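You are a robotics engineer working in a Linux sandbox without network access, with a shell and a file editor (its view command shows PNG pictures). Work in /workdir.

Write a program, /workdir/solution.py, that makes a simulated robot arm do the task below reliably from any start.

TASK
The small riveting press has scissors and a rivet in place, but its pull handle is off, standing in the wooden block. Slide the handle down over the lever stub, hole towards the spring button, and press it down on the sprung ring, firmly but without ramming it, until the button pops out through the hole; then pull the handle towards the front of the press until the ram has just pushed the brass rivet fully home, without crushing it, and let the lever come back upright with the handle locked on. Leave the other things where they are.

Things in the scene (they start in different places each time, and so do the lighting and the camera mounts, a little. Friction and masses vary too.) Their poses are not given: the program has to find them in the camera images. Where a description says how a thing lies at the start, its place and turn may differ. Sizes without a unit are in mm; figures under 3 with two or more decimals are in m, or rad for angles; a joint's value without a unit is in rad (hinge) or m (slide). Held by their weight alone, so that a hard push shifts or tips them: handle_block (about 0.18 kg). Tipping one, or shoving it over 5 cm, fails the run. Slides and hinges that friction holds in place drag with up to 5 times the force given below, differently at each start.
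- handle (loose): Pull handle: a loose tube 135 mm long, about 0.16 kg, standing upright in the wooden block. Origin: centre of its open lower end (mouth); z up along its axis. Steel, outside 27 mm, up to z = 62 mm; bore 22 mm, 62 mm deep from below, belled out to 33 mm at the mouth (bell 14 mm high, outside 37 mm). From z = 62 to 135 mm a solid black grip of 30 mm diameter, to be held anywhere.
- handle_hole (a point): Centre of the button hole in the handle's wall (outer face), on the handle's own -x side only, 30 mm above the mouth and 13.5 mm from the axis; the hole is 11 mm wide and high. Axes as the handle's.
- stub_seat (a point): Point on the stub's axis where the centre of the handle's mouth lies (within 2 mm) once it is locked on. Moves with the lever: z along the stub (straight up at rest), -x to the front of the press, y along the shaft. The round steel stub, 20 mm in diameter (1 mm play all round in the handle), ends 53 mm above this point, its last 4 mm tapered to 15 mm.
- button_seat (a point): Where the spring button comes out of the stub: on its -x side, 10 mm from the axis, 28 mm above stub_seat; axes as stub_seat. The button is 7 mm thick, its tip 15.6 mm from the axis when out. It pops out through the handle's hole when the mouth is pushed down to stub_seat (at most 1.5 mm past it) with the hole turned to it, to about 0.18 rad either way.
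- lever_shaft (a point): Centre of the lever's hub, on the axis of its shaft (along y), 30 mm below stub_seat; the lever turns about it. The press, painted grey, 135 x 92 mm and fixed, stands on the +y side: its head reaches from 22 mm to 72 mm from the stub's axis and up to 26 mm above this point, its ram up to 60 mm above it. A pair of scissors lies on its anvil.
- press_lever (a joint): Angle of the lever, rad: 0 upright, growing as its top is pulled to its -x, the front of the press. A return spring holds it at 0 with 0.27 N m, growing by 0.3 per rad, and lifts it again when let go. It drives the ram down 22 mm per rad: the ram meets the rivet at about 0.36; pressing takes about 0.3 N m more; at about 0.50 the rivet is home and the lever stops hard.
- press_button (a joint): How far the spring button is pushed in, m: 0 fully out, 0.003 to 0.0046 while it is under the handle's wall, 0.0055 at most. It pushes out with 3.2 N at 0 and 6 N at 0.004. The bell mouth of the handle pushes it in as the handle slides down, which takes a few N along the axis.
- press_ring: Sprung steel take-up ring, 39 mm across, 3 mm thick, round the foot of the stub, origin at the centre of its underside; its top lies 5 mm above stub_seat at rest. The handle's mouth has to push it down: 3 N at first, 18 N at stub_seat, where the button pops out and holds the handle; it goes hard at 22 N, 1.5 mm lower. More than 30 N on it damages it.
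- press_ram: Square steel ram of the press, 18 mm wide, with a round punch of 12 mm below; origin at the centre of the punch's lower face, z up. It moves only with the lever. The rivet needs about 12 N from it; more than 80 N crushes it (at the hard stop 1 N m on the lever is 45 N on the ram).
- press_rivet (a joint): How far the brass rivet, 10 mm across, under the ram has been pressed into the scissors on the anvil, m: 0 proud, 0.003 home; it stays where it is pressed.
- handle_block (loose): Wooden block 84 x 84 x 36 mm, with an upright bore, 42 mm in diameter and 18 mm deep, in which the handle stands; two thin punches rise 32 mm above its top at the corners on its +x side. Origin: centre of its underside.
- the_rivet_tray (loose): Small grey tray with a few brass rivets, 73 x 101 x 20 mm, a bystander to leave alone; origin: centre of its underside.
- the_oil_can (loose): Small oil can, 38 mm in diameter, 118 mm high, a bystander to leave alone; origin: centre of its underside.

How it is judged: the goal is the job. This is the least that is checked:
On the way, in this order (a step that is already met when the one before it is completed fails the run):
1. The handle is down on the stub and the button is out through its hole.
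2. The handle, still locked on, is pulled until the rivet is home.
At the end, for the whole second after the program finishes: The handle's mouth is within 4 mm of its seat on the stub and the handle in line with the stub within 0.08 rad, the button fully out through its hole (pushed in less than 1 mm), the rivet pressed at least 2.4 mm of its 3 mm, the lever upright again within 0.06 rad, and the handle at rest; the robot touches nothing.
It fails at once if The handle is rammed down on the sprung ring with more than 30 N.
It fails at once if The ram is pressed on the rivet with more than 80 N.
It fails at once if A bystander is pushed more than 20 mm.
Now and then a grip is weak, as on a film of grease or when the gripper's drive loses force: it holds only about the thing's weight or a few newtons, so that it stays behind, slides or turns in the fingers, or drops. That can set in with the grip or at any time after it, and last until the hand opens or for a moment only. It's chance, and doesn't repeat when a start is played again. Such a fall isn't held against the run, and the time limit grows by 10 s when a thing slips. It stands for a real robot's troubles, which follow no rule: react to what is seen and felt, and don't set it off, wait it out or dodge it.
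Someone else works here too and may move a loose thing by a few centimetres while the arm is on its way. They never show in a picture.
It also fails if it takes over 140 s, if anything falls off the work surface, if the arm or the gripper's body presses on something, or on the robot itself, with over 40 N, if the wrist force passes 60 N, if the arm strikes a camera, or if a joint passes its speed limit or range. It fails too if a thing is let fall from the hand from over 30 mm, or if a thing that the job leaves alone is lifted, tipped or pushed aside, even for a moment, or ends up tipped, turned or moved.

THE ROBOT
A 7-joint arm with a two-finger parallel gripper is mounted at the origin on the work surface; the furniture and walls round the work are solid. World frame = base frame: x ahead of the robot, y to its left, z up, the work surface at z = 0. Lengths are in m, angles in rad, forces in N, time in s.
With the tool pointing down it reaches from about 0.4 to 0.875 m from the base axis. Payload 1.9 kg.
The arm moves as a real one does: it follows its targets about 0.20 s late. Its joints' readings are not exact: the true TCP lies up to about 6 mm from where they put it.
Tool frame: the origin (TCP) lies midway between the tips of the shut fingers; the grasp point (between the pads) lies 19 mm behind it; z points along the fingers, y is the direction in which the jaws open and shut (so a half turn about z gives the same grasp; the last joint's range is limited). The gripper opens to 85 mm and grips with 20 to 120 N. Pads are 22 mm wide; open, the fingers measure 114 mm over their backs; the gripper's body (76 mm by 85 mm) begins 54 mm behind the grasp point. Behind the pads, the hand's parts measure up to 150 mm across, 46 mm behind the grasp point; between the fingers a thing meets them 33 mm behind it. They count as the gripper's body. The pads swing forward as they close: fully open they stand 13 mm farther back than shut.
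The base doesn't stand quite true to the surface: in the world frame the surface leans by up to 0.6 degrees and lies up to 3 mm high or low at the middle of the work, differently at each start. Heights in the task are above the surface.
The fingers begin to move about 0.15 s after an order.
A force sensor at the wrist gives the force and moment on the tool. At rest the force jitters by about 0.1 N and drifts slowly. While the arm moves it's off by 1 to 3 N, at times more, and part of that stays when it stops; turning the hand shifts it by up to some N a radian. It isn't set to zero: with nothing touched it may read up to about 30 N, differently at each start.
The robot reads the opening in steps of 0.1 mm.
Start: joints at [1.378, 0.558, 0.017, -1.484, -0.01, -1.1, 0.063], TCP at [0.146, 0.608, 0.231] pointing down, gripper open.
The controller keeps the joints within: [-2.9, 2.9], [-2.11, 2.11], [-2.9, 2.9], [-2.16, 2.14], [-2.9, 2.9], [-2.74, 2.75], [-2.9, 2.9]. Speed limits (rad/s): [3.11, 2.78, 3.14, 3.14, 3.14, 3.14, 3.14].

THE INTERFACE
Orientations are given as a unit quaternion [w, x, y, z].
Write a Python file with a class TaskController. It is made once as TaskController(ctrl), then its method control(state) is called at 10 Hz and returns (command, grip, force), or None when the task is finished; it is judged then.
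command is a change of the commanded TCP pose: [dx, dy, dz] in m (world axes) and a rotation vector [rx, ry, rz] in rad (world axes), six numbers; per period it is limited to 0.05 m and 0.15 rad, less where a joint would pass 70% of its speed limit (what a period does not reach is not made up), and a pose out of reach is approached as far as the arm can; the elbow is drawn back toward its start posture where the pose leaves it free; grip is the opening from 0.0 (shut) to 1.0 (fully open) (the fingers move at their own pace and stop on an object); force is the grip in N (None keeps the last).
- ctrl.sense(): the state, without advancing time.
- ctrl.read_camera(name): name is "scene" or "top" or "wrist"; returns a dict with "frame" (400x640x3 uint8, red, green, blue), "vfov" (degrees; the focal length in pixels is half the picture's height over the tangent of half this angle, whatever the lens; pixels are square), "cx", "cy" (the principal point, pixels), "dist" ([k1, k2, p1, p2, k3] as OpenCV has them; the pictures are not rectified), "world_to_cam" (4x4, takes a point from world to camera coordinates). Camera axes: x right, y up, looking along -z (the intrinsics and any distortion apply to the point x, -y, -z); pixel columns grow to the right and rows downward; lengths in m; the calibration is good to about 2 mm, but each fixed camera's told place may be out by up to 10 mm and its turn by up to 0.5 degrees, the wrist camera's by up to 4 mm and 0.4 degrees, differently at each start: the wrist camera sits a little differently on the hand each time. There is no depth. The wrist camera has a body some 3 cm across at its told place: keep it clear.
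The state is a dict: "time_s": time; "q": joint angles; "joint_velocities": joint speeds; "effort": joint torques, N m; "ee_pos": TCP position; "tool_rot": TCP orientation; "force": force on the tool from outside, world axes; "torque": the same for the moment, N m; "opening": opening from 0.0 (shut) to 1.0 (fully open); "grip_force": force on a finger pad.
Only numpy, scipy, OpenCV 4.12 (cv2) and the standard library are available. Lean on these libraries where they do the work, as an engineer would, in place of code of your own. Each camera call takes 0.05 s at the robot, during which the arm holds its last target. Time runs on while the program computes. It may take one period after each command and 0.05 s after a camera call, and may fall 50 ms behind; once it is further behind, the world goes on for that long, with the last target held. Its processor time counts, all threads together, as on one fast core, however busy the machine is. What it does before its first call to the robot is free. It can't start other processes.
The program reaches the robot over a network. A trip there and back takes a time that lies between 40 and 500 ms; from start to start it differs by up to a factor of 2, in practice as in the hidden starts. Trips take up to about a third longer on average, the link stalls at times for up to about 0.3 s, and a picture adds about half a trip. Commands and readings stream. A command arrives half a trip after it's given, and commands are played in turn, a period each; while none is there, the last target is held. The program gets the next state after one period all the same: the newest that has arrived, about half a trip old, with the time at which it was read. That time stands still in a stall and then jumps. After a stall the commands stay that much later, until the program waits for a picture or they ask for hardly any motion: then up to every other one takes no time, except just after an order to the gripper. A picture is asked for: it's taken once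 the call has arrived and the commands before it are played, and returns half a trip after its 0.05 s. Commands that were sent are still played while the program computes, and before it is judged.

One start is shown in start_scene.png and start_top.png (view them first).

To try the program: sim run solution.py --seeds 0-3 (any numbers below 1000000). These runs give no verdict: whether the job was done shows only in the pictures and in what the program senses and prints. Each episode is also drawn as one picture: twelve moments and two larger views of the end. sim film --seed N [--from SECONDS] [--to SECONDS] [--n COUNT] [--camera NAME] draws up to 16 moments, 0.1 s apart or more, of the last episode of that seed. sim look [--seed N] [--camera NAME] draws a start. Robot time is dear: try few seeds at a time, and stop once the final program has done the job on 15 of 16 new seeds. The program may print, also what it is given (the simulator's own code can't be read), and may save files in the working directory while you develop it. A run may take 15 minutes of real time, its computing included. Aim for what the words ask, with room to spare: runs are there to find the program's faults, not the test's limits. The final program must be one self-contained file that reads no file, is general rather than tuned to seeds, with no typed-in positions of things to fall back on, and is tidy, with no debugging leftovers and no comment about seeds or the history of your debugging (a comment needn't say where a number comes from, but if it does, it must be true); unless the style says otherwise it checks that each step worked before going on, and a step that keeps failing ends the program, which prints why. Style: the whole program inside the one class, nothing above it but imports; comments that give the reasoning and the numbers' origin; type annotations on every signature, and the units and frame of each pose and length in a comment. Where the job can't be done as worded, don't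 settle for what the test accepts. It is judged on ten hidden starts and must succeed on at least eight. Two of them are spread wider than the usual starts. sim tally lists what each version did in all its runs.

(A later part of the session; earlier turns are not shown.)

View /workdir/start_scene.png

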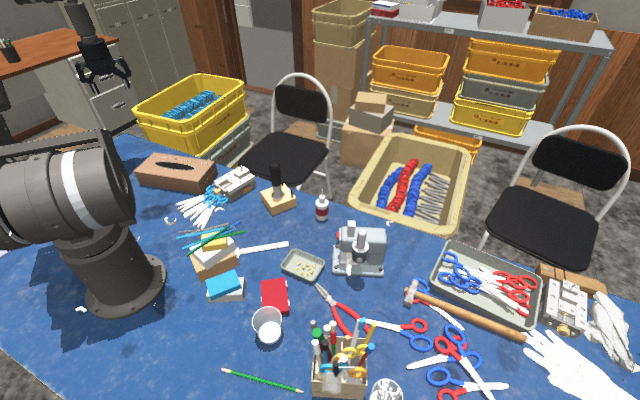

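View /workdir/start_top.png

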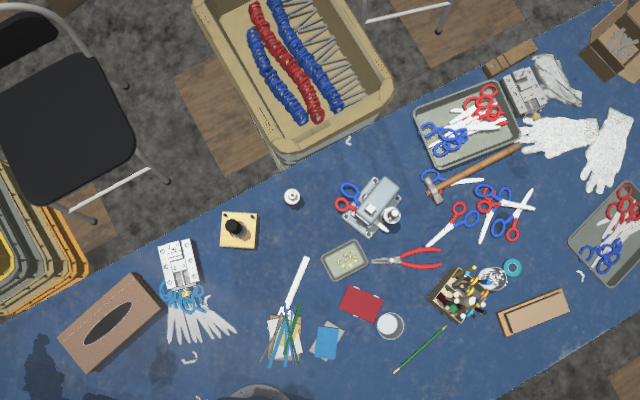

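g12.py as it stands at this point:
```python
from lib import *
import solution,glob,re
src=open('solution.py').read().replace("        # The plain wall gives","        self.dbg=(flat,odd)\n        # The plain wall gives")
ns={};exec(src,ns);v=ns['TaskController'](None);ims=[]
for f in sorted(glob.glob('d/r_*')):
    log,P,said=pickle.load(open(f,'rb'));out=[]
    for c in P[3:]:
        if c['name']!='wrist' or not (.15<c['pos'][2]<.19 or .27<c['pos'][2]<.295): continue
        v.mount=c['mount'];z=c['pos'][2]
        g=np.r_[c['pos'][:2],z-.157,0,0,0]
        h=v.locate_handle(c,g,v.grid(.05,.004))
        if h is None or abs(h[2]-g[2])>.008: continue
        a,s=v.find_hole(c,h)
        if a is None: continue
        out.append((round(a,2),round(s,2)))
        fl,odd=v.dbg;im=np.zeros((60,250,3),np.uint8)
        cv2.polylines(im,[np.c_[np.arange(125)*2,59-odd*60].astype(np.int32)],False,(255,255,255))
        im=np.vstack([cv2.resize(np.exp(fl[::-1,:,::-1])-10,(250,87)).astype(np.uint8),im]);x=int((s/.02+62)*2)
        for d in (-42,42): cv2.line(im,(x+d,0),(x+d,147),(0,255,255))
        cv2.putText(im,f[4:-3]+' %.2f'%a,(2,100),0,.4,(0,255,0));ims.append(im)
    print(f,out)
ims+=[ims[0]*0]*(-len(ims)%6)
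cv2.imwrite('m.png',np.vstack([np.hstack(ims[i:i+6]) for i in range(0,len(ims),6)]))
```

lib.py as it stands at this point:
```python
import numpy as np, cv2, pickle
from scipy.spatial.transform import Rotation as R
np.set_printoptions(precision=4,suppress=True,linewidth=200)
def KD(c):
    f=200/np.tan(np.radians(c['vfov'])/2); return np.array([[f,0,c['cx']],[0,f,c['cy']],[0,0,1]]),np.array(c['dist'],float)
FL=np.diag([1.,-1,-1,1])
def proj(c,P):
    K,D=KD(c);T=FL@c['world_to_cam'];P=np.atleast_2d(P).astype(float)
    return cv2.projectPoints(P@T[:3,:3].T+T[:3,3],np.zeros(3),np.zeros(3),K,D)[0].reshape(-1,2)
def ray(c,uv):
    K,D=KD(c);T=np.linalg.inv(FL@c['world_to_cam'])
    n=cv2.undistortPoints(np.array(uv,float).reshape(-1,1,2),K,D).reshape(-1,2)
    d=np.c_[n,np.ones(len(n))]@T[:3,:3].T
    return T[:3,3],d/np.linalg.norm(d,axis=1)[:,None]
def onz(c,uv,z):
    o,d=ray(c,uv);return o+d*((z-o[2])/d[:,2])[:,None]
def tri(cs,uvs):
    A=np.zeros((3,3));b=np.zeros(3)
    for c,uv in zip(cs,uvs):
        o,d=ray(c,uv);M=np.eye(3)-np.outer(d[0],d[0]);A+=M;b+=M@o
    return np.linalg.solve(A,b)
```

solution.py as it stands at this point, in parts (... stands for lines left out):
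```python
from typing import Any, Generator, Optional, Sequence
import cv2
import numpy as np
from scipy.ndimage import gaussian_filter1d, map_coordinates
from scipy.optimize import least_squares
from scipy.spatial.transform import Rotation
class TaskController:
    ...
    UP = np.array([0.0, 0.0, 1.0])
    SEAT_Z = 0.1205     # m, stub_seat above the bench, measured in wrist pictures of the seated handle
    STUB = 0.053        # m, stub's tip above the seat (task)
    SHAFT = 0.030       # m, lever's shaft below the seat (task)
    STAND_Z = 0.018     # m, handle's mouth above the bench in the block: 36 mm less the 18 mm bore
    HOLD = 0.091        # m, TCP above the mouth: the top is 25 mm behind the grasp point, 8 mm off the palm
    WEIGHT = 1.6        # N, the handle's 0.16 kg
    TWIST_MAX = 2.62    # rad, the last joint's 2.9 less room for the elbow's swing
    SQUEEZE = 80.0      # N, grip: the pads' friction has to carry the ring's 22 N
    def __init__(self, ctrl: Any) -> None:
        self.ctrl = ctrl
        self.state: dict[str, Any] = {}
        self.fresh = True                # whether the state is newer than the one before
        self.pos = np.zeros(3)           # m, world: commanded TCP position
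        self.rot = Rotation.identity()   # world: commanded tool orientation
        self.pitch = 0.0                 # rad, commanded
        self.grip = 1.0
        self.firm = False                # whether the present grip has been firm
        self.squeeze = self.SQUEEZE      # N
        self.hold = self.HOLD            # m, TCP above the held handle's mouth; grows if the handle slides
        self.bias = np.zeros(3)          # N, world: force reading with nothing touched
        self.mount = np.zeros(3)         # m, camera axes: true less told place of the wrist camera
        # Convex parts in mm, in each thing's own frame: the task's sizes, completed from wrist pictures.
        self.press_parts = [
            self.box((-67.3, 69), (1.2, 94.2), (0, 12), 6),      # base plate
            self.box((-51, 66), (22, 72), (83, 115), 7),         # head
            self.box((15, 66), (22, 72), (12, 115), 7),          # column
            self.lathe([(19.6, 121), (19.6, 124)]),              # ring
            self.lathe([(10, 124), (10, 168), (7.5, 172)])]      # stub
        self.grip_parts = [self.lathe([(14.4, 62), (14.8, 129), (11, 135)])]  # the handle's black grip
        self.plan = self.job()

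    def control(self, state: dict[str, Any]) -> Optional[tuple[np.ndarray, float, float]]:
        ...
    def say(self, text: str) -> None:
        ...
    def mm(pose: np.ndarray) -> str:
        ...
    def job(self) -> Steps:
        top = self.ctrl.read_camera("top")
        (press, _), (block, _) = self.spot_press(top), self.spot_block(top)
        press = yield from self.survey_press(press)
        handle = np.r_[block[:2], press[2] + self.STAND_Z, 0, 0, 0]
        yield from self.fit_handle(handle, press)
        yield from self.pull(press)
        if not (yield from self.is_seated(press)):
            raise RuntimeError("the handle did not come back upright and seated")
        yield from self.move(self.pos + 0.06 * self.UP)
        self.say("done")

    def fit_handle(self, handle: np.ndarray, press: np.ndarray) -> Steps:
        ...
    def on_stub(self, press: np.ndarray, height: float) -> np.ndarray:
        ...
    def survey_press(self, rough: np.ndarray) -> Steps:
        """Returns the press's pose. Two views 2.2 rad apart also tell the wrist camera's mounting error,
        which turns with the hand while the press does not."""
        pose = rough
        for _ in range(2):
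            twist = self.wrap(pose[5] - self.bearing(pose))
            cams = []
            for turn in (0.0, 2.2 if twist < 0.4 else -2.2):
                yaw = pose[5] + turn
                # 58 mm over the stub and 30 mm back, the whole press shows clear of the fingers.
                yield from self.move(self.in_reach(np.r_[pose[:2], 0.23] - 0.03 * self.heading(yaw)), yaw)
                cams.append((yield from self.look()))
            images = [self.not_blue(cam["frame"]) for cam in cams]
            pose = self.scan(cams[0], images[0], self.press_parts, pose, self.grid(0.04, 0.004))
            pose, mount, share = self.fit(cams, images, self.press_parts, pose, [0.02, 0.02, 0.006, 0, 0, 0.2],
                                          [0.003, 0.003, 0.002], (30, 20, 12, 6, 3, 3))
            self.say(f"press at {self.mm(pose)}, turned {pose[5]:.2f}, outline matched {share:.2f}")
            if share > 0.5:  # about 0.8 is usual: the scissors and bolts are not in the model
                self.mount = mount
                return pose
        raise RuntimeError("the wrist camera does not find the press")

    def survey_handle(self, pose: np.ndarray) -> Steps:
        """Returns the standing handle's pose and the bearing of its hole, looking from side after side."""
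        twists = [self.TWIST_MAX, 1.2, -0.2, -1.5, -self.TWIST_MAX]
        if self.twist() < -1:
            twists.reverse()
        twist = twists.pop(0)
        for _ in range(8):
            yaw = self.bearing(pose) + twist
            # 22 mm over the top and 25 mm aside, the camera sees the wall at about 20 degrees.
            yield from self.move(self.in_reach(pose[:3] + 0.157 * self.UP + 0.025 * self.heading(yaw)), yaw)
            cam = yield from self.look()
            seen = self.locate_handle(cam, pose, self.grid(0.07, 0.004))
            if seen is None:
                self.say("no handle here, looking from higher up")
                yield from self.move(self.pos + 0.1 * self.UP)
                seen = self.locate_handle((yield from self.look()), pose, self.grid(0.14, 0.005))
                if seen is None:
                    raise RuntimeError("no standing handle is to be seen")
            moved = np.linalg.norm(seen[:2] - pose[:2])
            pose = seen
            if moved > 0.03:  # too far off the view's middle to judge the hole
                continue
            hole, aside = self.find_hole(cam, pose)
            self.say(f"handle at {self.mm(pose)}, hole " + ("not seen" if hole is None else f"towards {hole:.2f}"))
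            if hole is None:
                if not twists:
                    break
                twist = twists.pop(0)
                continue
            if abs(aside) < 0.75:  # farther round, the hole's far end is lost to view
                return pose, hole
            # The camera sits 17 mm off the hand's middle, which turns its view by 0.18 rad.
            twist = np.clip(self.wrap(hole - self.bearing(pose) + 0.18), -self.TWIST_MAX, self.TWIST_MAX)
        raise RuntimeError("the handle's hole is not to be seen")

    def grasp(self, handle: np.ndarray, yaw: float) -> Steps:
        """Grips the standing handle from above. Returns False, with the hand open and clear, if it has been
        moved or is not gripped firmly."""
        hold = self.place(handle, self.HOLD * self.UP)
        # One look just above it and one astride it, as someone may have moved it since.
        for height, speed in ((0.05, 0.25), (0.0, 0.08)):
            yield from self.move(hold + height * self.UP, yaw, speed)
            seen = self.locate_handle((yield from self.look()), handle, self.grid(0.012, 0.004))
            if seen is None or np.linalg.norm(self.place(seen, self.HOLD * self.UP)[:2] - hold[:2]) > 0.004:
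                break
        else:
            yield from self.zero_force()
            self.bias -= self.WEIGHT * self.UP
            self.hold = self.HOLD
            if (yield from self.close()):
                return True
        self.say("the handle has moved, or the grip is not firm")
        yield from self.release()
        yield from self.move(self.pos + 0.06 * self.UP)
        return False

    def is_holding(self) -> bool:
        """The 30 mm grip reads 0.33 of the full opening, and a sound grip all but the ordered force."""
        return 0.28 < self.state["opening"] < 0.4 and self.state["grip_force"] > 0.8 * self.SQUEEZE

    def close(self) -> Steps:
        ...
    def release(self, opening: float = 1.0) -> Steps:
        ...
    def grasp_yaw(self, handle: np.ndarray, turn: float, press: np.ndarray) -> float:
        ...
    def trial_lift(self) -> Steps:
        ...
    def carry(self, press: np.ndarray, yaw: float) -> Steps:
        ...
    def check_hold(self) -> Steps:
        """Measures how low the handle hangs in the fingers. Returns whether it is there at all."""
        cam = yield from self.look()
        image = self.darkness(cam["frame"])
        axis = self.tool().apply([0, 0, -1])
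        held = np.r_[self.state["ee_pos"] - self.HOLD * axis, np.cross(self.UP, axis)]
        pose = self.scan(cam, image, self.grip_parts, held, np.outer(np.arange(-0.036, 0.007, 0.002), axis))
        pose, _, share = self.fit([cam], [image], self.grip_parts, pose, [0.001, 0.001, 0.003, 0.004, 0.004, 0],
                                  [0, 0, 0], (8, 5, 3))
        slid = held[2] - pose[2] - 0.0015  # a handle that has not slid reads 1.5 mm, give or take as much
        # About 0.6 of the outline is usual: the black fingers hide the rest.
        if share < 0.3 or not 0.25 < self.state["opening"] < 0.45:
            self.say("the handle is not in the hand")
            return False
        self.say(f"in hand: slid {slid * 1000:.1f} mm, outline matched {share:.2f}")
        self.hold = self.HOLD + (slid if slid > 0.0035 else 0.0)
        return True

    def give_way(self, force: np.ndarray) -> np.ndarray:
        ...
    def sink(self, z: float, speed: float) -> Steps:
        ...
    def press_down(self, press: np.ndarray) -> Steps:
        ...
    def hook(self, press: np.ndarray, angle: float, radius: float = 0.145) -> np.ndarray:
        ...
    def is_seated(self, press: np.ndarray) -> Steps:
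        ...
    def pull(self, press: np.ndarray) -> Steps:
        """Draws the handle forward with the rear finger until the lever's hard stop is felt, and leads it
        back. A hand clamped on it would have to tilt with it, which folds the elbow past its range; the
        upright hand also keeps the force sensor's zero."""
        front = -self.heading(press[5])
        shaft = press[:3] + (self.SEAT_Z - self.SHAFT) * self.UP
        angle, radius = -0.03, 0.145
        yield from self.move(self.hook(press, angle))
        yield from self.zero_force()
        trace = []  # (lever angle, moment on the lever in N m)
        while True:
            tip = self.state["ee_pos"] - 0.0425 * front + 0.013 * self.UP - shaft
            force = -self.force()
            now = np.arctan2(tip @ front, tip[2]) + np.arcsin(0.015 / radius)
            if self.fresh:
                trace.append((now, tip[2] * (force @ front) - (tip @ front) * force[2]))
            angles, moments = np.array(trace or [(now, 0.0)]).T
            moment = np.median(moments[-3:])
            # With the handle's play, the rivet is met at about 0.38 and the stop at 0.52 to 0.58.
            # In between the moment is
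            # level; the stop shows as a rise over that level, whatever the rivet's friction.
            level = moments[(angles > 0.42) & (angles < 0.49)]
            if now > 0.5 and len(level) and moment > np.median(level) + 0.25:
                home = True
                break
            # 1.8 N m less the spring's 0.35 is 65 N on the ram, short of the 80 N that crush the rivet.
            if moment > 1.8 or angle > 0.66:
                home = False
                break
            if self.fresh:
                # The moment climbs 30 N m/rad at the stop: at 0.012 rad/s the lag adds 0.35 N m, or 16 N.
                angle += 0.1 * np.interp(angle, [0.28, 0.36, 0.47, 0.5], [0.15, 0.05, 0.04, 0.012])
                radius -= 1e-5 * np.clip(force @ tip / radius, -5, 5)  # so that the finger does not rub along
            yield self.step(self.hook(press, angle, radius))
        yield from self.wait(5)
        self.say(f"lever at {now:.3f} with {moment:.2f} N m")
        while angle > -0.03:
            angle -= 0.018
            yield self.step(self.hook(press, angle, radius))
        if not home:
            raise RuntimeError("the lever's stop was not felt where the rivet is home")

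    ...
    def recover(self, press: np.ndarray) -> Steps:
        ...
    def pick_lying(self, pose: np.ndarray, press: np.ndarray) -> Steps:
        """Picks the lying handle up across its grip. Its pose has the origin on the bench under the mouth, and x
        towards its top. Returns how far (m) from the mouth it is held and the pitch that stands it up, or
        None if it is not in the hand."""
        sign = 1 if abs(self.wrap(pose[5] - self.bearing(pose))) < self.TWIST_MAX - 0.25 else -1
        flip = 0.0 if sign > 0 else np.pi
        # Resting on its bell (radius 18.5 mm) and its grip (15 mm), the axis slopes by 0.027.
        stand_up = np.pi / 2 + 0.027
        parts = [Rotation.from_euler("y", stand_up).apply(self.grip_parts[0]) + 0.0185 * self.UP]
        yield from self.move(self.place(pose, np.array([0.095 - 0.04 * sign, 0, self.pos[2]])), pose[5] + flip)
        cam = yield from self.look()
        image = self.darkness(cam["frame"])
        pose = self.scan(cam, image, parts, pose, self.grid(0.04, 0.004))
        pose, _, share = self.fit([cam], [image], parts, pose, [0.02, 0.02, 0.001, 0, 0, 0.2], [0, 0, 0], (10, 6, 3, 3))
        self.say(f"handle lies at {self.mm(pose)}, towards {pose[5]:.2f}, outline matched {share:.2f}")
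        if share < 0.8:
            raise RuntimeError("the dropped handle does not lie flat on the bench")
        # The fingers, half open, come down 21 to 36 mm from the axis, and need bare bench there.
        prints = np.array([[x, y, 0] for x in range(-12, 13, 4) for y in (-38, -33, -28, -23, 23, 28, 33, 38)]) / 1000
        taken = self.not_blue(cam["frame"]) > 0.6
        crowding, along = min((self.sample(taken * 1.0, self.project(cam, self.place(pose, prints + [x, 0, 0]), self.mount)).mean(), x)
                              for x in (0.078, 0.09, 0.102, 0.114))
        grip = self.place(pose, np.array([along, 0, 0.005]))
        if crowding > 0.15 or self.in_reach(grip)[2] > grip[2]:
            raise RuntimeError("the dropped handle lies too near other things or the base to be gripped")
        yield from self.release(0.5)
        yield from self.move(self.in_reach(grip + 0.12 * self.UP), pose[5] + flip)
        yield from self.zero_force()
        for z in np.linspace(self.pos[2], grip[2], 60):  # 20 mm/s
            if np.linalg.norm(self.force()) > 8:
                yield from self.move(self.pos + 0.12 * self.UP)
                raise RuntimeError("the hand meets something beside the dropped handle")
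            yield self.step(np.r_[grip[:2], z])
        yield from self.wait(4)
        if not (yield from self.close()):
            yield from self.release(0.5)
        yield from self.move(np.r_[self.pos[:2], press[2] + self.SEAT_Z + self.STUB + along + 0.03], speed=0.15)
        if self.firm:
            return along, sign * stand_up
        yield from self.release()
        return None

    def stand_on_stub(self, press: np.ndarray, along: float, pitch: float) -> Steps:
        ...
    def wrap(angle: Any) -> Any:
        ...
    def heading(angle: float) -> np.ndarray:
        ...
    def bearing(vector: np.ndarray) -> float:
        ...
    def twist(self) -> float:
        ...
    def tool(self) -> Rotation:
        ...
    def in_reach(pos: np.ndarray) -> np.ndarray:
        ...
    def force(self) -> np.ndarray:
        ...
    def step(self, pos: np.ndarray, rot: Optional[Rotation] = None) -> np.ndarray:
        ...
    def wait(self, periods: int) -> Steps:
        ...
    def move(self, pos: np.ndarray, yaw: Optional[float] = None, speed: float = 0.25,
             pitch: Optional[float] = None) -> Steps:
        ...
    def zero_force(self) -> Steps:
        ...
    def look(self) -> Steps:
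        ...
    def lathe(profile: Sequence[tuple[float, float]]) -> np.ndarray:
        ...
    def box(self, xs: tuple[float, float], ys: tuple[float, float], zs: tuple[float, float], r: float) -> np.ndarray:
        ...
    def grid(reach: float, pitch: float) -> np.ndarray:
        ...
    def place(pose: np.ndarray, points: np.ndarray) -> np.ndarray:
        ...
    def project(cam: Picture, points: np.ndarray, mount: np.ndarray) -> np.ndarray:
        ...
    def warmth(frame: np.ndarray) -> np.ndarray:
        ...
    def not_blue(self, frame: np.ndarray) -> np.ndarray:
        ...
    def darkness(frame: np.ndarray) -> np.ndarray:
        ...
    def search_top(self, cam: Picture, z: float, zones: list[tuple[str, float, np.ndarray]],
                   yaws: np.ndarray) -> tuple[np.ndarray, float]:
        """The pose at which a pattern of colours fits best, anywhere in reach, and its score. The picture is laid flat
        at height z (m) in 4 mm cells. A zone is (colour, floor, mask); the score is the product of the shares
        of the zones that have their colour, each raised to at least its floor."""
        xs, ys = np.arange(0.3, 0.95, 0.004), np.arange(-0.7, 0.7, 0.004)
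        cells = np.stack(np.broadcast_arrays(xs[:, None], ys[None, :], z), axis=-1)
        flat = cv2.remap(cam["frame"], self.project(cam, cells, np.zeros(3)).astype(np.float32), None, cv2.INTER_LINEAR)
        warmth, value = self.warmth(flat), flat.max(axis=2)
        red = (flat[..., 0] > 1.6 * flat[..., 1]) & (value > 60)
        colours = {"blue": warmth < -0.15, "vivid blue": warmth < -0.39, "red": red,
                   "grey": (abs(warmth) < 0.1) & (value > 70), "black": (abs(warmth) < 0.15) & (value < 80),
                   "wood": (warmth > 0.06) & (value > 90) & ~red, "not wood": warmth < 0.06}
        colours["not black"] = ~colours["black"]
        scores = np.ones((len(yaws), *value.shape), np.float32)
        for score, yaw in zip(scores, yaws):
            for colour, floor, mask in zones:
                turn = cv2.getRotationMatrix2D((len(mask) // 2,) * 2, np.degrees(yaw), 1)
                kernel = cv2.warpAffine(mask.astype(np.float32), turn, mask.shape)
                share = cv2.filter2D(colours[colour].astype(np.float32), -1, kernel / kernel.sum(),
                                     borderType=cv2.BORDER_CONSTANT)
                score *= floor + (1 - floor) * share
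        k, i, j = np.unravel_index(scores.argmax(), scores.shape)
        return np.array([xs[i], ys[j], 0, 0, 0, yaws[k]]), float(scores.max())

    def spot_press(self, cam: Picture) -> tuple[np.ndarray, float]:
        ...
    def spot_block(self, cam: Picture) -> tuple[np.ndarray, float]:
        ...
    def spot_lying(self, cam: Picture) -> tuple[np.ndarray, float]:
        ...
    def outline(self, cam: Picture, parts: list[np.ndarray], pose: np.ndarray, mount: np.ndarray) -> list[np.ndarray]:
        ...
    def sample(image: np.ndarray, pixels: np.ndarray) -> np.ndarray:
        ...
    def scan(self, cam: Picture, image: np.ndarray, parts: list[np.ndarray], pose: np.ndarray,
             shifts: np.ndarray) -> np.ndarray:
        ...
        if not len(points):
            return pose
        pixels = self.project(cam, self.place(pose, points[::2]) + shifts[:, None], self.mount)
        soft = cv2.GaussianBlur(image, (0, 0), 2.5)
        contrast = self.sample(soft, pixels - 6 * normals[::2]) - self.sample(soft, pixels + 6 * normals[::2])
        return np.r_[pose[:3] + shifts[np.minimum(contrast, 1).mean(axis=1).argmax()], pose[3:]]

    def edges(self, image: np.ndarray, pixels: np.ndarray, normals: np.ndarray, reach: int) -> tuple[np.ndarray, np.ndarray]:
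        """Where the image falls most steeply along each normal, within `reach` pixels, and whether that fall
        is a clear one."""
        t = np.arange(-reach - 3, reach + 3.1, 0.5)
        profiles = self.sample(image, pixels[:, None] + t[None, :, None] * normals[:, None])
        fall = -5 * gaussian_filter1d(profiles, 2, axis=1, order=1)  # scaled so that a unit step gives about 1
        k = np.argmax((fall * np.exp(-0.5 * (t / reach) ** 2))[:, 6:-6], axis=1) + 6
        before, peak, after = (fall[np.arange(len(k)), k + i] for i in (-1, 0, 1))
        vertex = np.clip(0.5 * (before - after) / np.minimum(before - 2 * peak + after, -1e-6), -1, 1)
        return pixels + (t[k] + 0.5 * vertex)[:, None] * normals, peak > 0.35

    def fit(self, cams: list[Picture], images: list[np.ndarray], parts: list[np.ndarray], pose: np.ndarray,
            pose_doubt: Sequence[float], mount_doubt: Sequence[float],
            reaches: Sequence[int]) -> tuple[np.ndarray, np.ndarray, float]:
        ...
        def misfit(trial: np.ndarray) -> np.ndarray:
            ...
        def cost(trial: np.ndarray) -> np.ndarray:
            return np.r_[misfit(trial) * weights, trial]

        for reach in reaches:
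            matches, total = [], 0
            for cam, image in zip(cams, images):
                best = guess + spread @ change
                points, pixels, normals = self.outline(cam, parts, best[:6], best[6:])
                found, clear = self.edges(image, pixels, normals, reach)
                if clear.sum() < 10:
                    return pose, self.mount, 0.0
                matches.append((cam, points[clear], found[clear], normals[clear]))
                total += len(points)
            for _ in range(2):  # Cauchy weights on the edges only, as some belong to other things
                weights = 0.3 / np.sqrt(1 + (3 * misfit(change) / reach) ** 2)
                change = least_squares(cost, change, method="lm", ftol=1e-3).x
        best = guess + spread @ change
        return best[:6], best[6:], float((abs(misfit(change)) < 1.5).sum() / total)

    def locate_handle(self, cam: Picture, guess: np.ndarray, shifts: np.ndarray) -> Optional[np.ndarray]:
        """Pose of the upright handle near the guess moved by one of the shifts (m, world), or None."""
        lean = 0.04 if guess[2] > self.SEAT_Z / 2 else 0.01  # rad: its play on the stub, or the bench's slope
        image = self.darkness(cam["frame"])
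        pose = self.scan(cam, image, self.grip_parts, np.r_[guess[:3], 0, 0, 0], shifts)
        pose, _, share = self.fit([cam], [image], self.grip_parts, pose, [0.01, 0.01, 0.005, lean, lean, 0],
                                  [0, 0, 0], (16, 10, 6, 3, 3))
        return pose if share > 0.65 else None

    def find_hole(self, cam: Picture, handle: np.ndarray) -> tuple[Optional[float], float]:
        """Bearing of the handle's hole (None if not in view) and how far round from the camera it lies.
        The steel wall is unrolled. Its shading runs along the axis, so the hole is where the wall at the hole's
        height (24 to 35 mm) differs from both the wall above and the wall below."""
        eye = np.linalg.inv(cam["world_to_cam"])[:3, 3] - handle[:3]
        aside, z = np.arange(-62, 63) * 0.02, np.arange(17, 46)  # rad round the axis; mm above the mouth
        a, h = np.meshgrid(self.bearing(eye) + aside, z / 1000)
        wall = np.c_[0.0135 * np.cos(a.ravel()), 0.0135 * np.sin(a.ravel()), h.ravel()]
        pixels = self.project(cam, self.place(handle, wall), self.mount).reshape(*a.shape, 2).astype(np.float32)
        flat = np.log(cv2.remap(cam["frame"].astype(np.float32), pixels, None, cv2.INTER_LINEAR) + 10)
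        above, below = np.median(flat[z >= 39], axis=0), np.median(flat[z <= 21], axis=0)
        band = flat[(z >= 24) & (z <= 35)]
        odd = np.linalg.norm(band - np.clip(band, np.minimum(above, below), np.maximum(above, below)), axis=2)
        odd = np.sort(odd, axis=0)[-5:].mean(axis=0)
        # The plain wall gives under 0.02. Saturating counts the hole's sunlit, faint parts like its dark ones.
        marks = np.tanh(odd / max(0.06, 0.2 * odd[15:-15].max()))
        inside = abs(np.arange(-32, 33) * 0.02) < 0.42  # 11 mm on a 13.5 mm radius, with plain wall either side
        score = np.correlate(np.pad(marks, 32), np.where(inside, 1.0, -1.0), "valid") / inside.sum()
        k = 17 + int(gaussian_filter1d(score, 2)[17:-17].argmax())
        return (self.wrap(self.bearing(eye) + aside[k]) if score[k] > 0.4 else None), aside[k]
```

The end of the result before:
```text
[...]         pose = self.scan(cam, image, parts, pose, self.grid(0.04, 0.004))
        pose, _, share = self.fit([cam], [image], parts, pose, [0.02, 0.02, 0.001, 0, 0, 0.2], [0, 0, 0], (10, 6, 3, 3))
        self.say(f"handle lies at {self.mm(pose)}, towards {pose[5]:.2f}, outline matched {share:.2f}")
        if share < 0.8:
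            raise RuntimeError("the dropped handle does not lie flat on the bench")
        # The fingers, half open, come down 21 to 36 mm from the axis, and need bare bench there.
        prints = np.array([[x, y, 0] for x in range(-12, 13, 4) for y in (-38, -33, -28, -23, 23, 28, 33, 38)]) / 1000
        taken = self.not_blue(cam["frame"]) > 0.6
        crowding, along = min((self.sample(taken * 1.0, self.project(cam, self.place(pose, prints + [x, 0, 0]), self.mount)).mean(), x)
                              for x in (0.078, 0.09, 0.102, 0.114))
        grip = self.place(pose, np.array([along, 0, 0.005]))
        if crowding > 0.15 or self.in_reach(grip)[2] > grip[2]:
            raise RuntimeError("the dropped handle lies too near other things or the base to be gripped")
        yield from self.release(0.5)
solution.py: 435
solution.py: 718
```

```bash
cd /workdir; python3 - <<'E'
s=open('solution.py').read()
def rep(a,b):
    global s
    assert s.count(a)==1,a
    s=s.replace(a,b)
def between(a,b,new):
    global s
    i=s.index(a);j=s.index(b,i);s=s[:i]+new+s[j:]
between("        yield from self.pull(press)","        yield from self.move(self.pos + 0.06",'''        for _ in range(2):
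            home = yield from self.pull(press)
            if not (yield from self.is_seated(press)):
                raise RuntimeError("the handle did not come back upright and seated")
            if home:
                break
        else:
            raise RuntimeError("the lever's stop was not felt where the rivet is home")
''')
rep('''        if not home:
            raise RuntimeError("the lever's stop was not felt where the rivet is home")
''','''        return home
''')
rep('''upright hand also keeps the force sensor's zero."""''','''upright hand also keeps the force sensor's zero. Returns whether the stop was felt."""''')
rep('''stop at 0.52 to 0.58.
            # In between the moment is
            # level; the stop shows as a rise over that level, whatever the rivet's friction.''','''stop at 0.52 to 0.58. In between
            # the moment is level; the stop shows as a rise over that level, whatever the rivet's friction.''')
rep("and a sound grip all but the ordered force.","and a sound hold nearly the ordered force.")
between("        taken = self.not_blue(cam","        grip = self.place(pose, np.array([along",'''        taken = (self.not_blue(cam["frame"]) > 0.6).astype(float)
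        spots = {x: self.project(cam, self.place(pose, prints + [x, 0, 0]), self.mount)
                 for x in (0.078, 0.09, 0.102, 0.114)}  # m from the mouth, all on the black grip
        crowding, along = min((self.sample(taken, pixels).mean(), x) for x, pixels in spots.items())
''')
rep("    def edges(self, image: np.ndarray, pixels: np.ndarray, normals: np.ndarray, reach: int) -> tuple","    def edges(self, image: np.ndarray, pixels: np.ndarray, normals: np.ndarray,\n              reach: int) -> tuple")
rep("        self.grip = 1.0\n        self.firm = False ","        self.grip = 1.0                  # commanded opening, 0 to 1\n        self.firm = False ")
rep('''The picture is laid flat
        at height z (m) in 4 mm cells. A zone is (colour, floor, mask); the score is the product of the shares
        of the zones that have their colour, each raised to at least its floor."""''','''The picture is laid
        flat at height z (m) in 4 mm cells. A zone is (colour, floor, mask); the score is the product of the
        shares of the zones that have their colour, each raised to at least its floor."""''')
open('solution.py','w').write(s)
E
awk 'length>120{print FILENAME": "FNR}' solution.py; sim run solution.py --seeds 200-207 | grep -v drawn
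```

```text
seed 200: ran (78.88 s, 0.73 s of it while the program computed)
  peaks (forces smoothed over 0.04 s; joint_speed as a share of its limit): {'wrist_N': 19.08, 'joint_speed': 0.39}
  printed:
      10.7 s  press at [516.7 -316.1 0.3] mm, turned -0.77, outline matched 0.82
      14.0 s  handle at [442.6 50.8 15.9] mm, hole towards -2.92
      21.1 s  handle at [443.1 52.5 15.6] mm, hole towards -3.04
      28.1 s  in hand: slid 1.1 mm, outline matched 0.59
      32.2 s  in hand: slid 4.1 mm, outline matched 0.57
      38.2 s  in hand: slid 0.0 mm, outline matched 0.68
      52.3 s  pressed with 20.2 N, seat felt -1.2 mm above where it was seen
      55.1 s  handle 0.7 mm above its seat, leaning 0.020
      71.7 s  lever at 0.570 with 0.84 N m
      76.6 s  handle 0.6 mm above its seat, leaning 0.025
      77.1 s  done
seed 201: ran (75.39 s, 0.7 s of it while the program computed)
  peaks (forces smoothed over 0.04 s; joint_speed as a share of its limit): {'wrist_N': 19.39, 'joint_speed': 0.38}
  printed:
      10.8 s  press at [601.3 -291.6 -4.8] mm, turned -0.75, outline matched 0.79
      13.1 s  handle at [504.5 -163.0 13.9] mm, hole towards 2.84
      20.2 s  handle at [506.4 -162.7 12.4] mm, hole towards 2.81
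      27.1 s  in hand: slid 1.6 mm, outline matched 0.61
      30.3 s  in hand: slid -0.4 mm, outline matched 0.67
      36.7 s  in hand: slid -0.2 mm, outline matched 0.65
      49.5 s  pressed with 20.6 N, seat felt -1.0 mm above where it was seen
      52.3 s  handle -0.2 mm above its seat, leaning 0.016
      68.1 s  lever at 0.560 with 0.78 N m
      73.1 s  handle -0.8 mm above its seat, leaning 0.015
      73.6 s  done
seed 202: ran (67.5 s, 0.72 s of it while the program computed)
  peaks (forces smoothed over 0.04 s; joint_speed as a share of its limit): {'wrist_N': 18.34, 'joint_speed': 0.38}
  printed:
      10.4 s  press at [541.6 -250.1 -4.3] mm, turned -0.67, outline matched 0.86
      12.9 s  handle at [477.2 -31.2 14.2] mm, hole towards 2.58
      19.4 s  in hand: slid 0.3 mm, outline matched 0.63
      22.8 s  in hand: slid -0.3 mm, outline matched 0.60
      29.3 s  in hand: slid 0.2 mm, outline matched 0.64
      42.1 s  pressed with 20.3 N, seat felt 0.1 mm above where it was seen
      45.4 s  handle 0.1 mm above its seat, leaning 0.013
      60.4 s  lever at 0.560 with 0.82 N m
      65.3 s  handle 0.4 mm above its seat, leaning 0.016
      65.7 s  done
seed 203: ran (65.88 s, 0.72 s of it while the program computed)
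  peaks (forces smoothed over 0.04 s; joint_speed as a share of its limit): {'wrist_N': 19.15, 'joint_speed': 0.37}
  printed:
      10.4 s  press at [576.9 -251.0 -2.3] mm, turned -0.75, outline matched 0.83
      12.9 s  handle at [530.7 -62.0 15.4] mm, hole towards 2.93
      19.2 s  in hand: slid 0.7 mm, outline matched 0.50
      22.5 s  in hand: slid -1.2 mm, outline matched 0.57
      28.8 s  in hand: slid -0.2 mm, outline matched 0.50
      40.7 s  pressed with 20.4 N, seat felt 1.0 mm above where it was seen
      44.1 s  handle 0.4 mm above its seat, leaning 0.010
      58.9 s  lever at 0.558 with 0.83 N m
      63.7 s  handle 0.7 mm above its seat, leaning 0.010
      64.2 s  done
seed 204: ran (67.52 s, 0.7 s of it while the program computed)
  peaks (forces smoothed over 0.04 s; joint_speed as a share of its limit): {'wrist_N': 18.96, 'joint_speed': 0.39}
  printed:
      10.4 s  press at [523.2 -302.3 -0.2] mm, turned -0.59, outline matched 0.83
      13.6 s  handle at [435.6 74.6 18.5] mm, hole towards -3.06
      19.6 s  in hand: slid 0.6 mm, outline matched 0.57
      23.7 s  in hand: slid 2.5 mm, outline matched 0.58
      29.7 s  in hand: slid 0.6 mm, outline matched 0.60
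      42.5 s  pressed with 20.6 N, seat felt -0.9 mm above where it was seen
      45.4 s  handle 0.1 mm above its seat, leaning 0.012
      60.5 s  lever at 0.562 with 0.78 N m
      65.3 s  handle 0.3 mm above its seat, leaning 0.009
      65.8 s  done
seed 205: ran (69.4 s, 0.69 s of it while the program computed)
  peaks (forces smoothed over 0.04 s; joint_speed as a share of its limit): {'wrist_N': 18.47, 'joint_speed': 0.39}
  printed:
      10.9 s  press at [617.1 -306.7 1.6] mm, turned -0.78, outline matched 0.83
      13.4 s  handle at [532.0 -117.7 19.1] mm, hole towards 2.86
      20.5 s  in hand: slid 0.5 mm, outline matched 0.64
      24.1 s  in hand: slid 0.5 mm, outline matched 0.65
      30.6 s  in hand: slid -0.1 mm, outline matched 0.64
      43.3 s  pressed with 20.0 N, seat felt -0.1 mm above where it was seen
      46.8 s  handle -0.4 mm above its seat, leaning 0.009
      62.1 s  lever at 0.561 with 0.79 N m
      67.0 s  handle -0.2 mm above its seat, leaning 0.056
      67.5 s  done
seed 206: ran (96.38 s, 0.92 s of it while the program computed)
  peaks (forces smoothed over 0.04 s; joint_speed as a share of its limit): {'wrist_N': 21.27, 'joint_speed': 0.41}
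  printed:
       9.9 s  press at [627.1 -318.2 -2.5] mm, turned -0.60, outline matched 0.79
      12.9 s  handle at [460.8 -21.4 14.3] mm, hole not seen
      15.5 s  handle at [460.5 -20.8 14.2] mm, hole not seen
      18.1 s  handle at [460.8 -20.0 13.5] mm, hole not seen
      20.6 s  handle at [461.3 -20.1 13.9] mm, hole towards -2.33
      26.9 s  in hand: slid 1.5 mm, outline matched 0.64
      30.8 s  in hand: slid 5.9 mm, outline matched 0.52
      36.0 s  in hand: slid 1.0 mm, outline matched 0.56
      48.1 s  pressed with 20.1 N, seat felt 0.3 mm above where it was seen
      50.7 s  handle 3.6 mm above its seat, leaning 0.014
      53.1 s  handle at [626.6 -317.2 122.2] mm, hole towards 2.20
      60.1 s  handle at [625.5 -318.0 122.4] mm, hole towards 2.18
      70.7 s  pressed with 21.7 N, seat felt 0.2 mm above where it was seen
      73.6 s  handle -0.0 mm above its seat, leaning 0.012
      89.5 s  lever at 0.572 with 0.81 N m
      94.3 s  handle 0.4 mm above its seat, leaning 0.009
      94.8 s  done
seed 207: ran (66.63 s, 0.78 s of it while the program computed)
  peaks (forces smoothed over 0.04 s; joint_speed as a share of its limit): {'wrist_N': 19.01, 'joint_speed': 0.39}
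  printed:
      10.6 s  press at [517.3 -317.6 2.3] mm, turned -0.60, outline matched 0.86
      13.2 s  handle at [489.4 -65.2 20.6] mm, hole towards 3.01
      19.4 s  in hand: slid 0.4 mm, outline matched 0.60
      22.9 s  in hand: slid -1.8 mm, outline matched 0.57
      29.0 s  in hand: slid -0.5 mm, outline matched 0.61
      40.9 s  pressed with 20.6 N, seat felt 0.3 mm above where it was seen
      43.9 s  handle 0.1 mm above its seat, leaning 0.018
      59.5 s  lever at 0.564 with 0.79 N m
      64.4 s  handle 0.2 mm above its seat, leaning 0.014
      64.9 s  done
8 run
```

```bash
cd /workdir; mkdir -p d/old; mv d/r_* d/old/; cat > stop_tail.py <<'E'

_B2=TaskController
class TaskController(_B2):
    def press_down(s,p):
        raise RuntimeError('probe ends'); yield
E
cat solution.py dbg_tail.py stop_tail.py > dbg.py; sim run dbg.py --seeds 206 | grep -v drawn;  python3 g12.py; python3 -c "
from lib import *
import glob
log,P,said=pickle.load(open(glob.glob('d/r_*')[0],'rb'))
im=[cv2.resize(c['frame'][110:260,210:360,::-1],None,fx=3,fy=3,interpolation=cv2.INTER_CUBIC) for c in P[-8:]]
cv2.imwrite('m2.png',np.vstack([np.hstack(im[:4]),np.hstack(im[4:]),cv2.resize(cv2.imread('m.png'),(1800,176))]))
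for n,s,p,b in log[200::8]: print(n[-2:],'%.1f'%s['time_s'],s['q'].round(2),((s['ee_pos']-p)*1e3).round(1),round(s['grip_force']))"
```

View /workdir/m2.png

```text
seed 206: ran (37.08 s, 0.86 s of it while the program computed)
  peaks (forces smoothed over 0.04 s; joint_speed as a share of its limit): {'wrist_N': 7.38, 'joint_speed': 0.39}
  printed:
      10.1 s  press at [627.1 -318.2 -2.5] mm, turned -0.60, outline matched 0.79
      13.0 s  handle at [460.8 -21.4 14.2] mm, hole not seen
      15.7 s  handle at [460.5 -20.8 14.3] mm, hole not seen
      18.2 s  handle at [460.8 -20.0 13.6] mm, hole not seen
      20.7 s  handle at [461.3 -20.2 13.9] mm, hole towards -2.35
      26.5 s  in hand: slid 1.7 mm, outline matched 0.64
      30.4 s  in hand: slid 6.3 mm, outline matched 0.50
      35.6 s  in hand: slid 1.0 mm, outline matched 0.58
      35.6 s  giving up: probe ends
    key 10867
1 run
d/r_10867.pk [(np.float64(-2.33), np.float64(-0.6))]
['look', 'wait'] 25.5 [ 0.25  0.56 -0.31 -1.97  0.27 -0.65  1.23] [  0.5   0.3 -10.8] 79
['carry', 'move'] 26.9 [ 0.25  0.54 -0.3  -1.96  0.24 -0.67  1.25] [  0.    0.9 -57.2] 79
['carry', 'move'] 27.7 [ 0.28  0.4  -0.33 -1.88  0.16 -0.9   1.33] [  0.8   0.6 -86.5] 79
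['carry', 'move'] 28.5 [ 0.26  0.29 -0.3  -1.75  0.09 -1.11  1.42] [-94.7 121.6   3.7] 79
['carry', 'move'] 29.3 [-0.06  0.58 -0.33 -1.33  0.18 -1.26  1.93] [-40.8 128.9   1.9] 79
['carry', 'move'] 30.7 [-0.31  0.72 -0.23 -1.05  0.16 -1.39  2.33] [ 0.5  0.4 24.2] 79
['zero_force', 'wait'] 31.5 [-0.34  0.72 -0.17 -1.1   0.11 -1.33  2.35] [0.1 0.3 0.4] 79
['carry', 'sink'] 32.3 [-0.37  0.7  -0.1  -1.12  0.07 -1.32  2.38] [0.1 0.3 6.9] 79
['carry', 'sink'] 33.1 [-0.4   0.69 -0.05 -1.15  0.03 -1.3   2.4 ] [0.1 0.3 8.5] 79
['carry', 'sink'] 33.8 [-0.41  0.69 -0.01 -1.17  0.01 -1.28  2.42] [0.1 0.3 8.8] 79
['look', 'wait'] 34.7 [-0.43  0.69  0.01 -1.19 -0.01 -1.26  2.43] [0.2 0.3 7.8] 79
```

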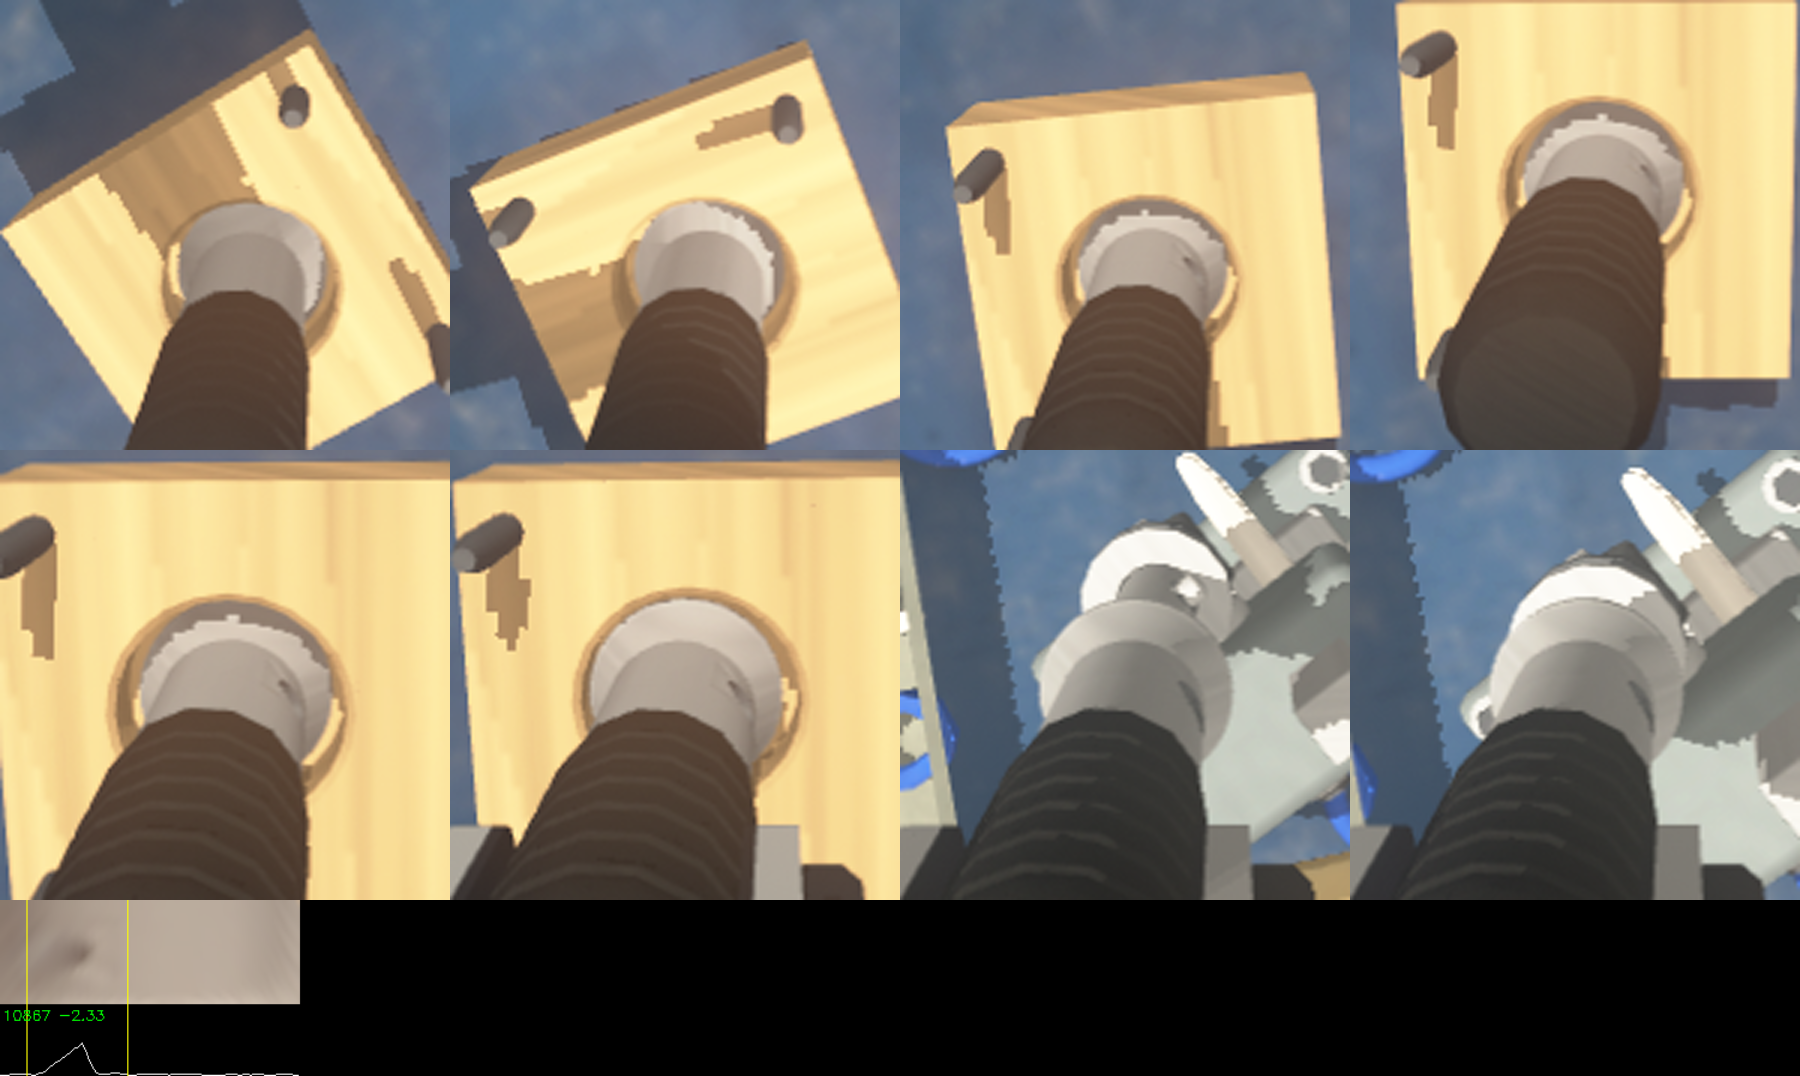

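```bash
cd /workdir; python3 - <<'E'
s=open('solution.py').read()
def rep(a,b):
    global s
    assert s.count(a)==1,a
    s=s.replace(a,b)
def between(a,b,new):
    global s
    i=s.index(a);j=s.index(b,i);s=s[:i]+new+s[j:]
rep("hole, aside = self.find_hole(cam, pose)","hole, whole = self.find_hole(cam, pose)")
between("            if abs(aside) < 0.75:","        raise RuntimeError(\"the handle's hole",'''            # The camera sits 17 mm off the hand's middle, which turns its view by 0.18 rad.
            facing = np.clip(self.wrap(hole - self.bearing(pose) + 0.18), -self.TWIST_MAX, self.TWIST_MAX)
            if whole or abs(facing - twist) < 0.2 or view >= 6:
                return pose, hole
            twist = facing
''')
rep("        for _ in range(8):\n            yaw = self.bearing(pose) + twist","        for view in range(8):\n            yaw = self.bearing(pose) + twist")
rep("-> tuple[Optional[float], float]:","-> tuple[Optional[float], bool]:")
rep("(None if not in view) and how far round from the camera it lies.","(None if not in view) and whether its whole width shows.")
rep("        return (self.wrap(self.bearing(eye) + aside[k]) if score[k] > 0.4 else None), aside[k]\n",
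'''        whole = score[k] > 0.7 and abs(aside[k]) < 0.75  # farther round, its far end is lost to view
        return (self.wrap(self.bearing(eye) + aside[k]) if score[k] > 0.4 else None), bool(whole)
''')
between('''        cam = yield from self.look()
        image = self.darkness(cam["frame"])
        axis =''','        if share < 0.3 or','''        for _ in range(2):  # an arm that still sways spoils the reading, so a bad one is taken again
            cam = yield from self.look()
            image = self.darkness(cam["frame"])
            axis = self.tool().apply([0, 0, -1])
            held = np.r_[self.state["ee_pos"] - self.HOLD * axis, np.cross(self.UP, axis)]
            pose = self.scan(cam, image, self.grip_parts, held, np.outer(np.arange(-0.036, 0.007, 0.002), axis))
            pose, _, share = self.fit([cam], [image], self.grip_parts, pose, [0.001, 0.001, 0.003, 0.004, 0.004, 0],
                                      [0, 0, 0], (8, 5, 3))
            slid = held[2] - pose[2] - 0.0015  # a handle that has not slid reads 1.5 mm, give or take as much
            if share > 0.4 and slid < 0.0035:  # about 0.6 of the outline is usual: the fingers hide the rest
                break
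''')
open('solution.py','w').write(s)
E
awk 'length>120{print FILENAME": "FNR}' solution.py; sim run solution.py --seeds 300-307 | grep -v drawn
```

```text
seed 300: ran (70.59 s, 0.73 s of it while the program computed)
  peaks (forces smoothed over 0.04 s; joint_speed as a share of its limit): {'wrist_N': 18.38, 'joint_speed': 0.38}
  printed:
      10.9 s  press at [540.3 -290.9 -0.6] mm, turned -0.75, outline matched 0.80
      14.0 s  handle at [441.8 -13.1 17.9] mm, hole towards 3.11
      20.8 s  in hand: slid 0.4 mm, outline matched 0.67
      24.7 s  in hand: slid 1.8 mm, outline matched 0.58
      31.1 s  in hand: slid -0.0 mm, outline matched 0.66
      43.0 s  pressed with 19.8 N, seat felt 0.6 mm above where it was seen
      46.6 s  handle -0.1 mm above its seat, leaning 0.007
      63.1 s  lever at 0.573 with 0.79 N m
      68.2 s  handle -0.1 mm above its seat, leaning 0.009
      68.7 s  done
seed 301: ran (64.73 s, 0.76 s of it while the program computed)
  peaks (forces smoothed over 0.04 s; joint_speed as a share of its limit): {'wrist_N': 18.27, 'joint_speed': 0.39}
  printed:
      10.0 s  press at [609.4 -330.2 -4.4] mm, turned -0.44, outline matched 0.76
      12.6 s  handle at [540.1 -73.3 14.6] mm, hole towards 2.55
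      18.7 s  in hand: slid -0.4 mm, outline matched 0.48
      22.3 s  in hand: slid -0.0 mm, outline matched 0.59
      27.7 s  in hand: slid -0.0 mm, outline matched 0.61
      40.6 s  pressed with 20.1 N, seat felt 0.1 mm above where it was seen
      43.3 s  handle -0.2 mm above its seat, leaning 0.019
      58.0 s  lever at 0.564 with 0.79 N m
      62.6 s  handle 0.1 mm above its seat, leaning 0.019
      63.1 s  done
seed 302: ran (74.5 s, 0.77 s of it while the program computed)
  peaks (forces smoothed over 0.04 s; joint_speed as a share of its limit): {'wrist_N': 18.95, 'joint_speed': 0.38}
  printed:
       9.9 s  press at [531.3 -186.2 -0.8] mm, turned -0.65, outline matched 0.81
      12.5 s  handle at [448.4 61.8 16.8] mm, hole not seen
      15.3 s  handle at [447.2 62.4 16.3] mm, hole not seen
      17.9 s  handle at [447.7 63.8 16.0] mm, hole not seen
      20.5 s  handle at [448.9 63.8 15.8] mm, hole towards -2.28
      26.5 s  in hand: slid 1.1 mm, outline matched 0.63
      30.5 s  in hand: slid -1.6 mm, outline matched 0.57
      36.5 s  in hand: slid -0.3 mm, outline matched 0.67
      48.9 s  pressed with 20.3 N, seat felt -1.1 mm above where it was seen
      51.4 s  handle 0.6 mm above its seat, leaning 0.022
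      67.5 s  lever at 0.567 with 0.80 N m
      72.3 s  handle 0.5 mm above its seat, leaning 0.022
      72.8 s  done
seed 303: ran (74.5 s, 0.7 s of it while the program computed)
  peaks (forces smoothed over 0.04 s; joint_speed as a share of its limit): {'wrist_N': 19.33, 'joint_speed': 0.38}
  printed:
      10.4 s  press at [559.3 -220.0 -1.4] mm, turned -0.74, outline matched 0.87
      12.9 s  handle at [489.1 -1.3 16.1] mm, hole towards 3.09
      20.1 s  handle at [490.1 0.0 16.1] mm, hole towards 3.07
      26.8 s  in hand: slid 1.2 mm, outline matched 0.56
      30.2 s  in hand: slid 1.9 mm, outline matched 0.55
      36.4 s  in hand: slid -0.1 mm, outline matched 0.64
      48.3 s  pressed with 20.6 N, seat felt 0.1 mm above where it was seen
      51.2 s  handle -0.2 mm above its seat, leaning 0.008
      67.3 s  lever at 0.570 with 0.82 N m
      72.2 s  handle -0.1 mm above its seat, leaning 0.007
      72.7 s  done
seed 304: ran (81.02 s, 0.83 s of it while the program computed)
  peaks (forces smoothed over 0.04 s; joint_speed as a share of its limit): {'wrist_N': 19.62, 'joint_speed': 0.39}
  printed:
      10.9 s  press at [562.6 -284.5 -2.5] mm, turned -0.58, outline matched 0.86
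      13.7 s  handle at [512.7 -33.9 18.0] mm, hole towards 2.32
      21.4 s  in hand: slid 0.4 mm, outline matched 0.59
      21.4 s  the grip is weak, gripping anew
      25.6 s  handle at [516.6 -33.5 18.6] mm, hole towards 2.33
      33.1 s  in hand: slid 0.8 mm, outline matched 0.61
      36.8 s  in hand: slid 0.5 mm, outline matched 0.62
      42.7 s  in hand: slid 0.7 mm, outline matched 0.62
      55.3 s  pressed with 21.0 N, seat felt 1.0 mm above where it was seen
      58.7 s  handle 0.1 mm above its seat, leaning 0.009
      73.7 s  lever at 0.557 with 0.79 N m
      78.7 s  handle 0.2 mm above its seat, leaning 0.010
      79.2 s  done
seed 305: ran (72.88 s, 0.75 s of it while the program computed)
  peaks (forces smoothed over 0.04 s; joint_speed as a share of its limit): {'wrist_N': 18.19, 'joint_speed': 0.38}
  printed:
      10.0 s  press at [578.9 -267.9 -5.2] mm, turned -0.44, outline matched 0.84
      12.8 s  handle at [479.3 14.4 15.7] mm, hole towards -3.07
      19.8 s  handle at [480.3 15.3 15.0] mm, hole towards -2.97
      26.0 s  in hand: slid 3.0 mm, outline matched 0.43
      29.7 s  in hand: slid 3.0 mm, outline matched 0.52
      35.6 s  in hand: slid 1.2 mm, outline matched 0.48
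      48.0 s  pressed with 19.4 N, seat felt 0.2 mm above where it was seen
      50.7 s  handle 0.3 mm above its seat, leaning 0.028
      66.0 s  lever at 0.559 with 0.80 N m
      70.7 s  handle -0.0 mm above its seat, leaning 0.024
      71.2 s  done
seed 306: ran (68.51 s, 0.75 s of it while the program computed)
  peaks (forces smoothed over 0.04 s; joint_speed as a share of its limit): {'wrist_N': 18.38, 'joint_speed': 0.39}
  printed:
      10.5 s  press at [523.1 -219.0 1.0] mm, turned -0.48, outline matched 0.78
      13.6 s  handle at [429.6 74.6 21.2] mm, hole towards 3.02
      20.6 s  in hand: slid -0.3 mm, outline matched 0.66
      24.5 s  in hand: slid -0.1 mm, outline matched 0.65
      30.7 s  in hand: slid 0.1 mm, outline matched 0.66
      42.7 s  pressed with 19.6 N, seat felt -0.5 mm above where it was seen
      46.0 s  handle -0.5 mm above its seat, leaning 0.007
      61.4 s  lever at 0.562 with 0.84 N m
      66.2 s  handle -0.5 mm above its seat, leaning 0.006
      66.7 s  done
seed 307: ran (81.83 s, 0.71 s of it while the program computed)
  peaks (forces smoothed over 0.04 s; joint_speed as a share of its limit): {'wrist_N': 19.53, 'joint_speed': 0.39}
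  printed:
       9.9 s  press at [543.7 -265.3 -1.9] mm, turned -0.57, outline matched 0.86
      12.5 s  handle at [492.2 21.8 18.6] mm, hole towards -3.05
      19.5 s  handle at [492.9 23.1 17.6] mm, hole towards -2.97
      25.8 s  in hand: slid 2.8 mm, outline matched 0.62
      25.8 s  the grip is weak, gripping anew
      28.9 s  handle at [498.8 21.7 17.8] mm, hole towards -2.98
      34.7 s  in hand: slid 1.1 mm, outline matched 0.59
      38.2 s  in hand: slid 1.4 mm, outline matched 0.59
      44.0 s  in hand: slid 0.5 mm, outline matched 0.59
      57.4 s  pressed with 20.9 N, seat felt -0.8 mm above where it was seen
      60.0 s  handle 0.3 mm above its seat, leaning 0.018
      75.1 s  lever at 0.555 with 0.78 N m
      79.7 s  handle 0.5 mm above its seat, leaning 0.018
      80.2 s  done
8 run
```

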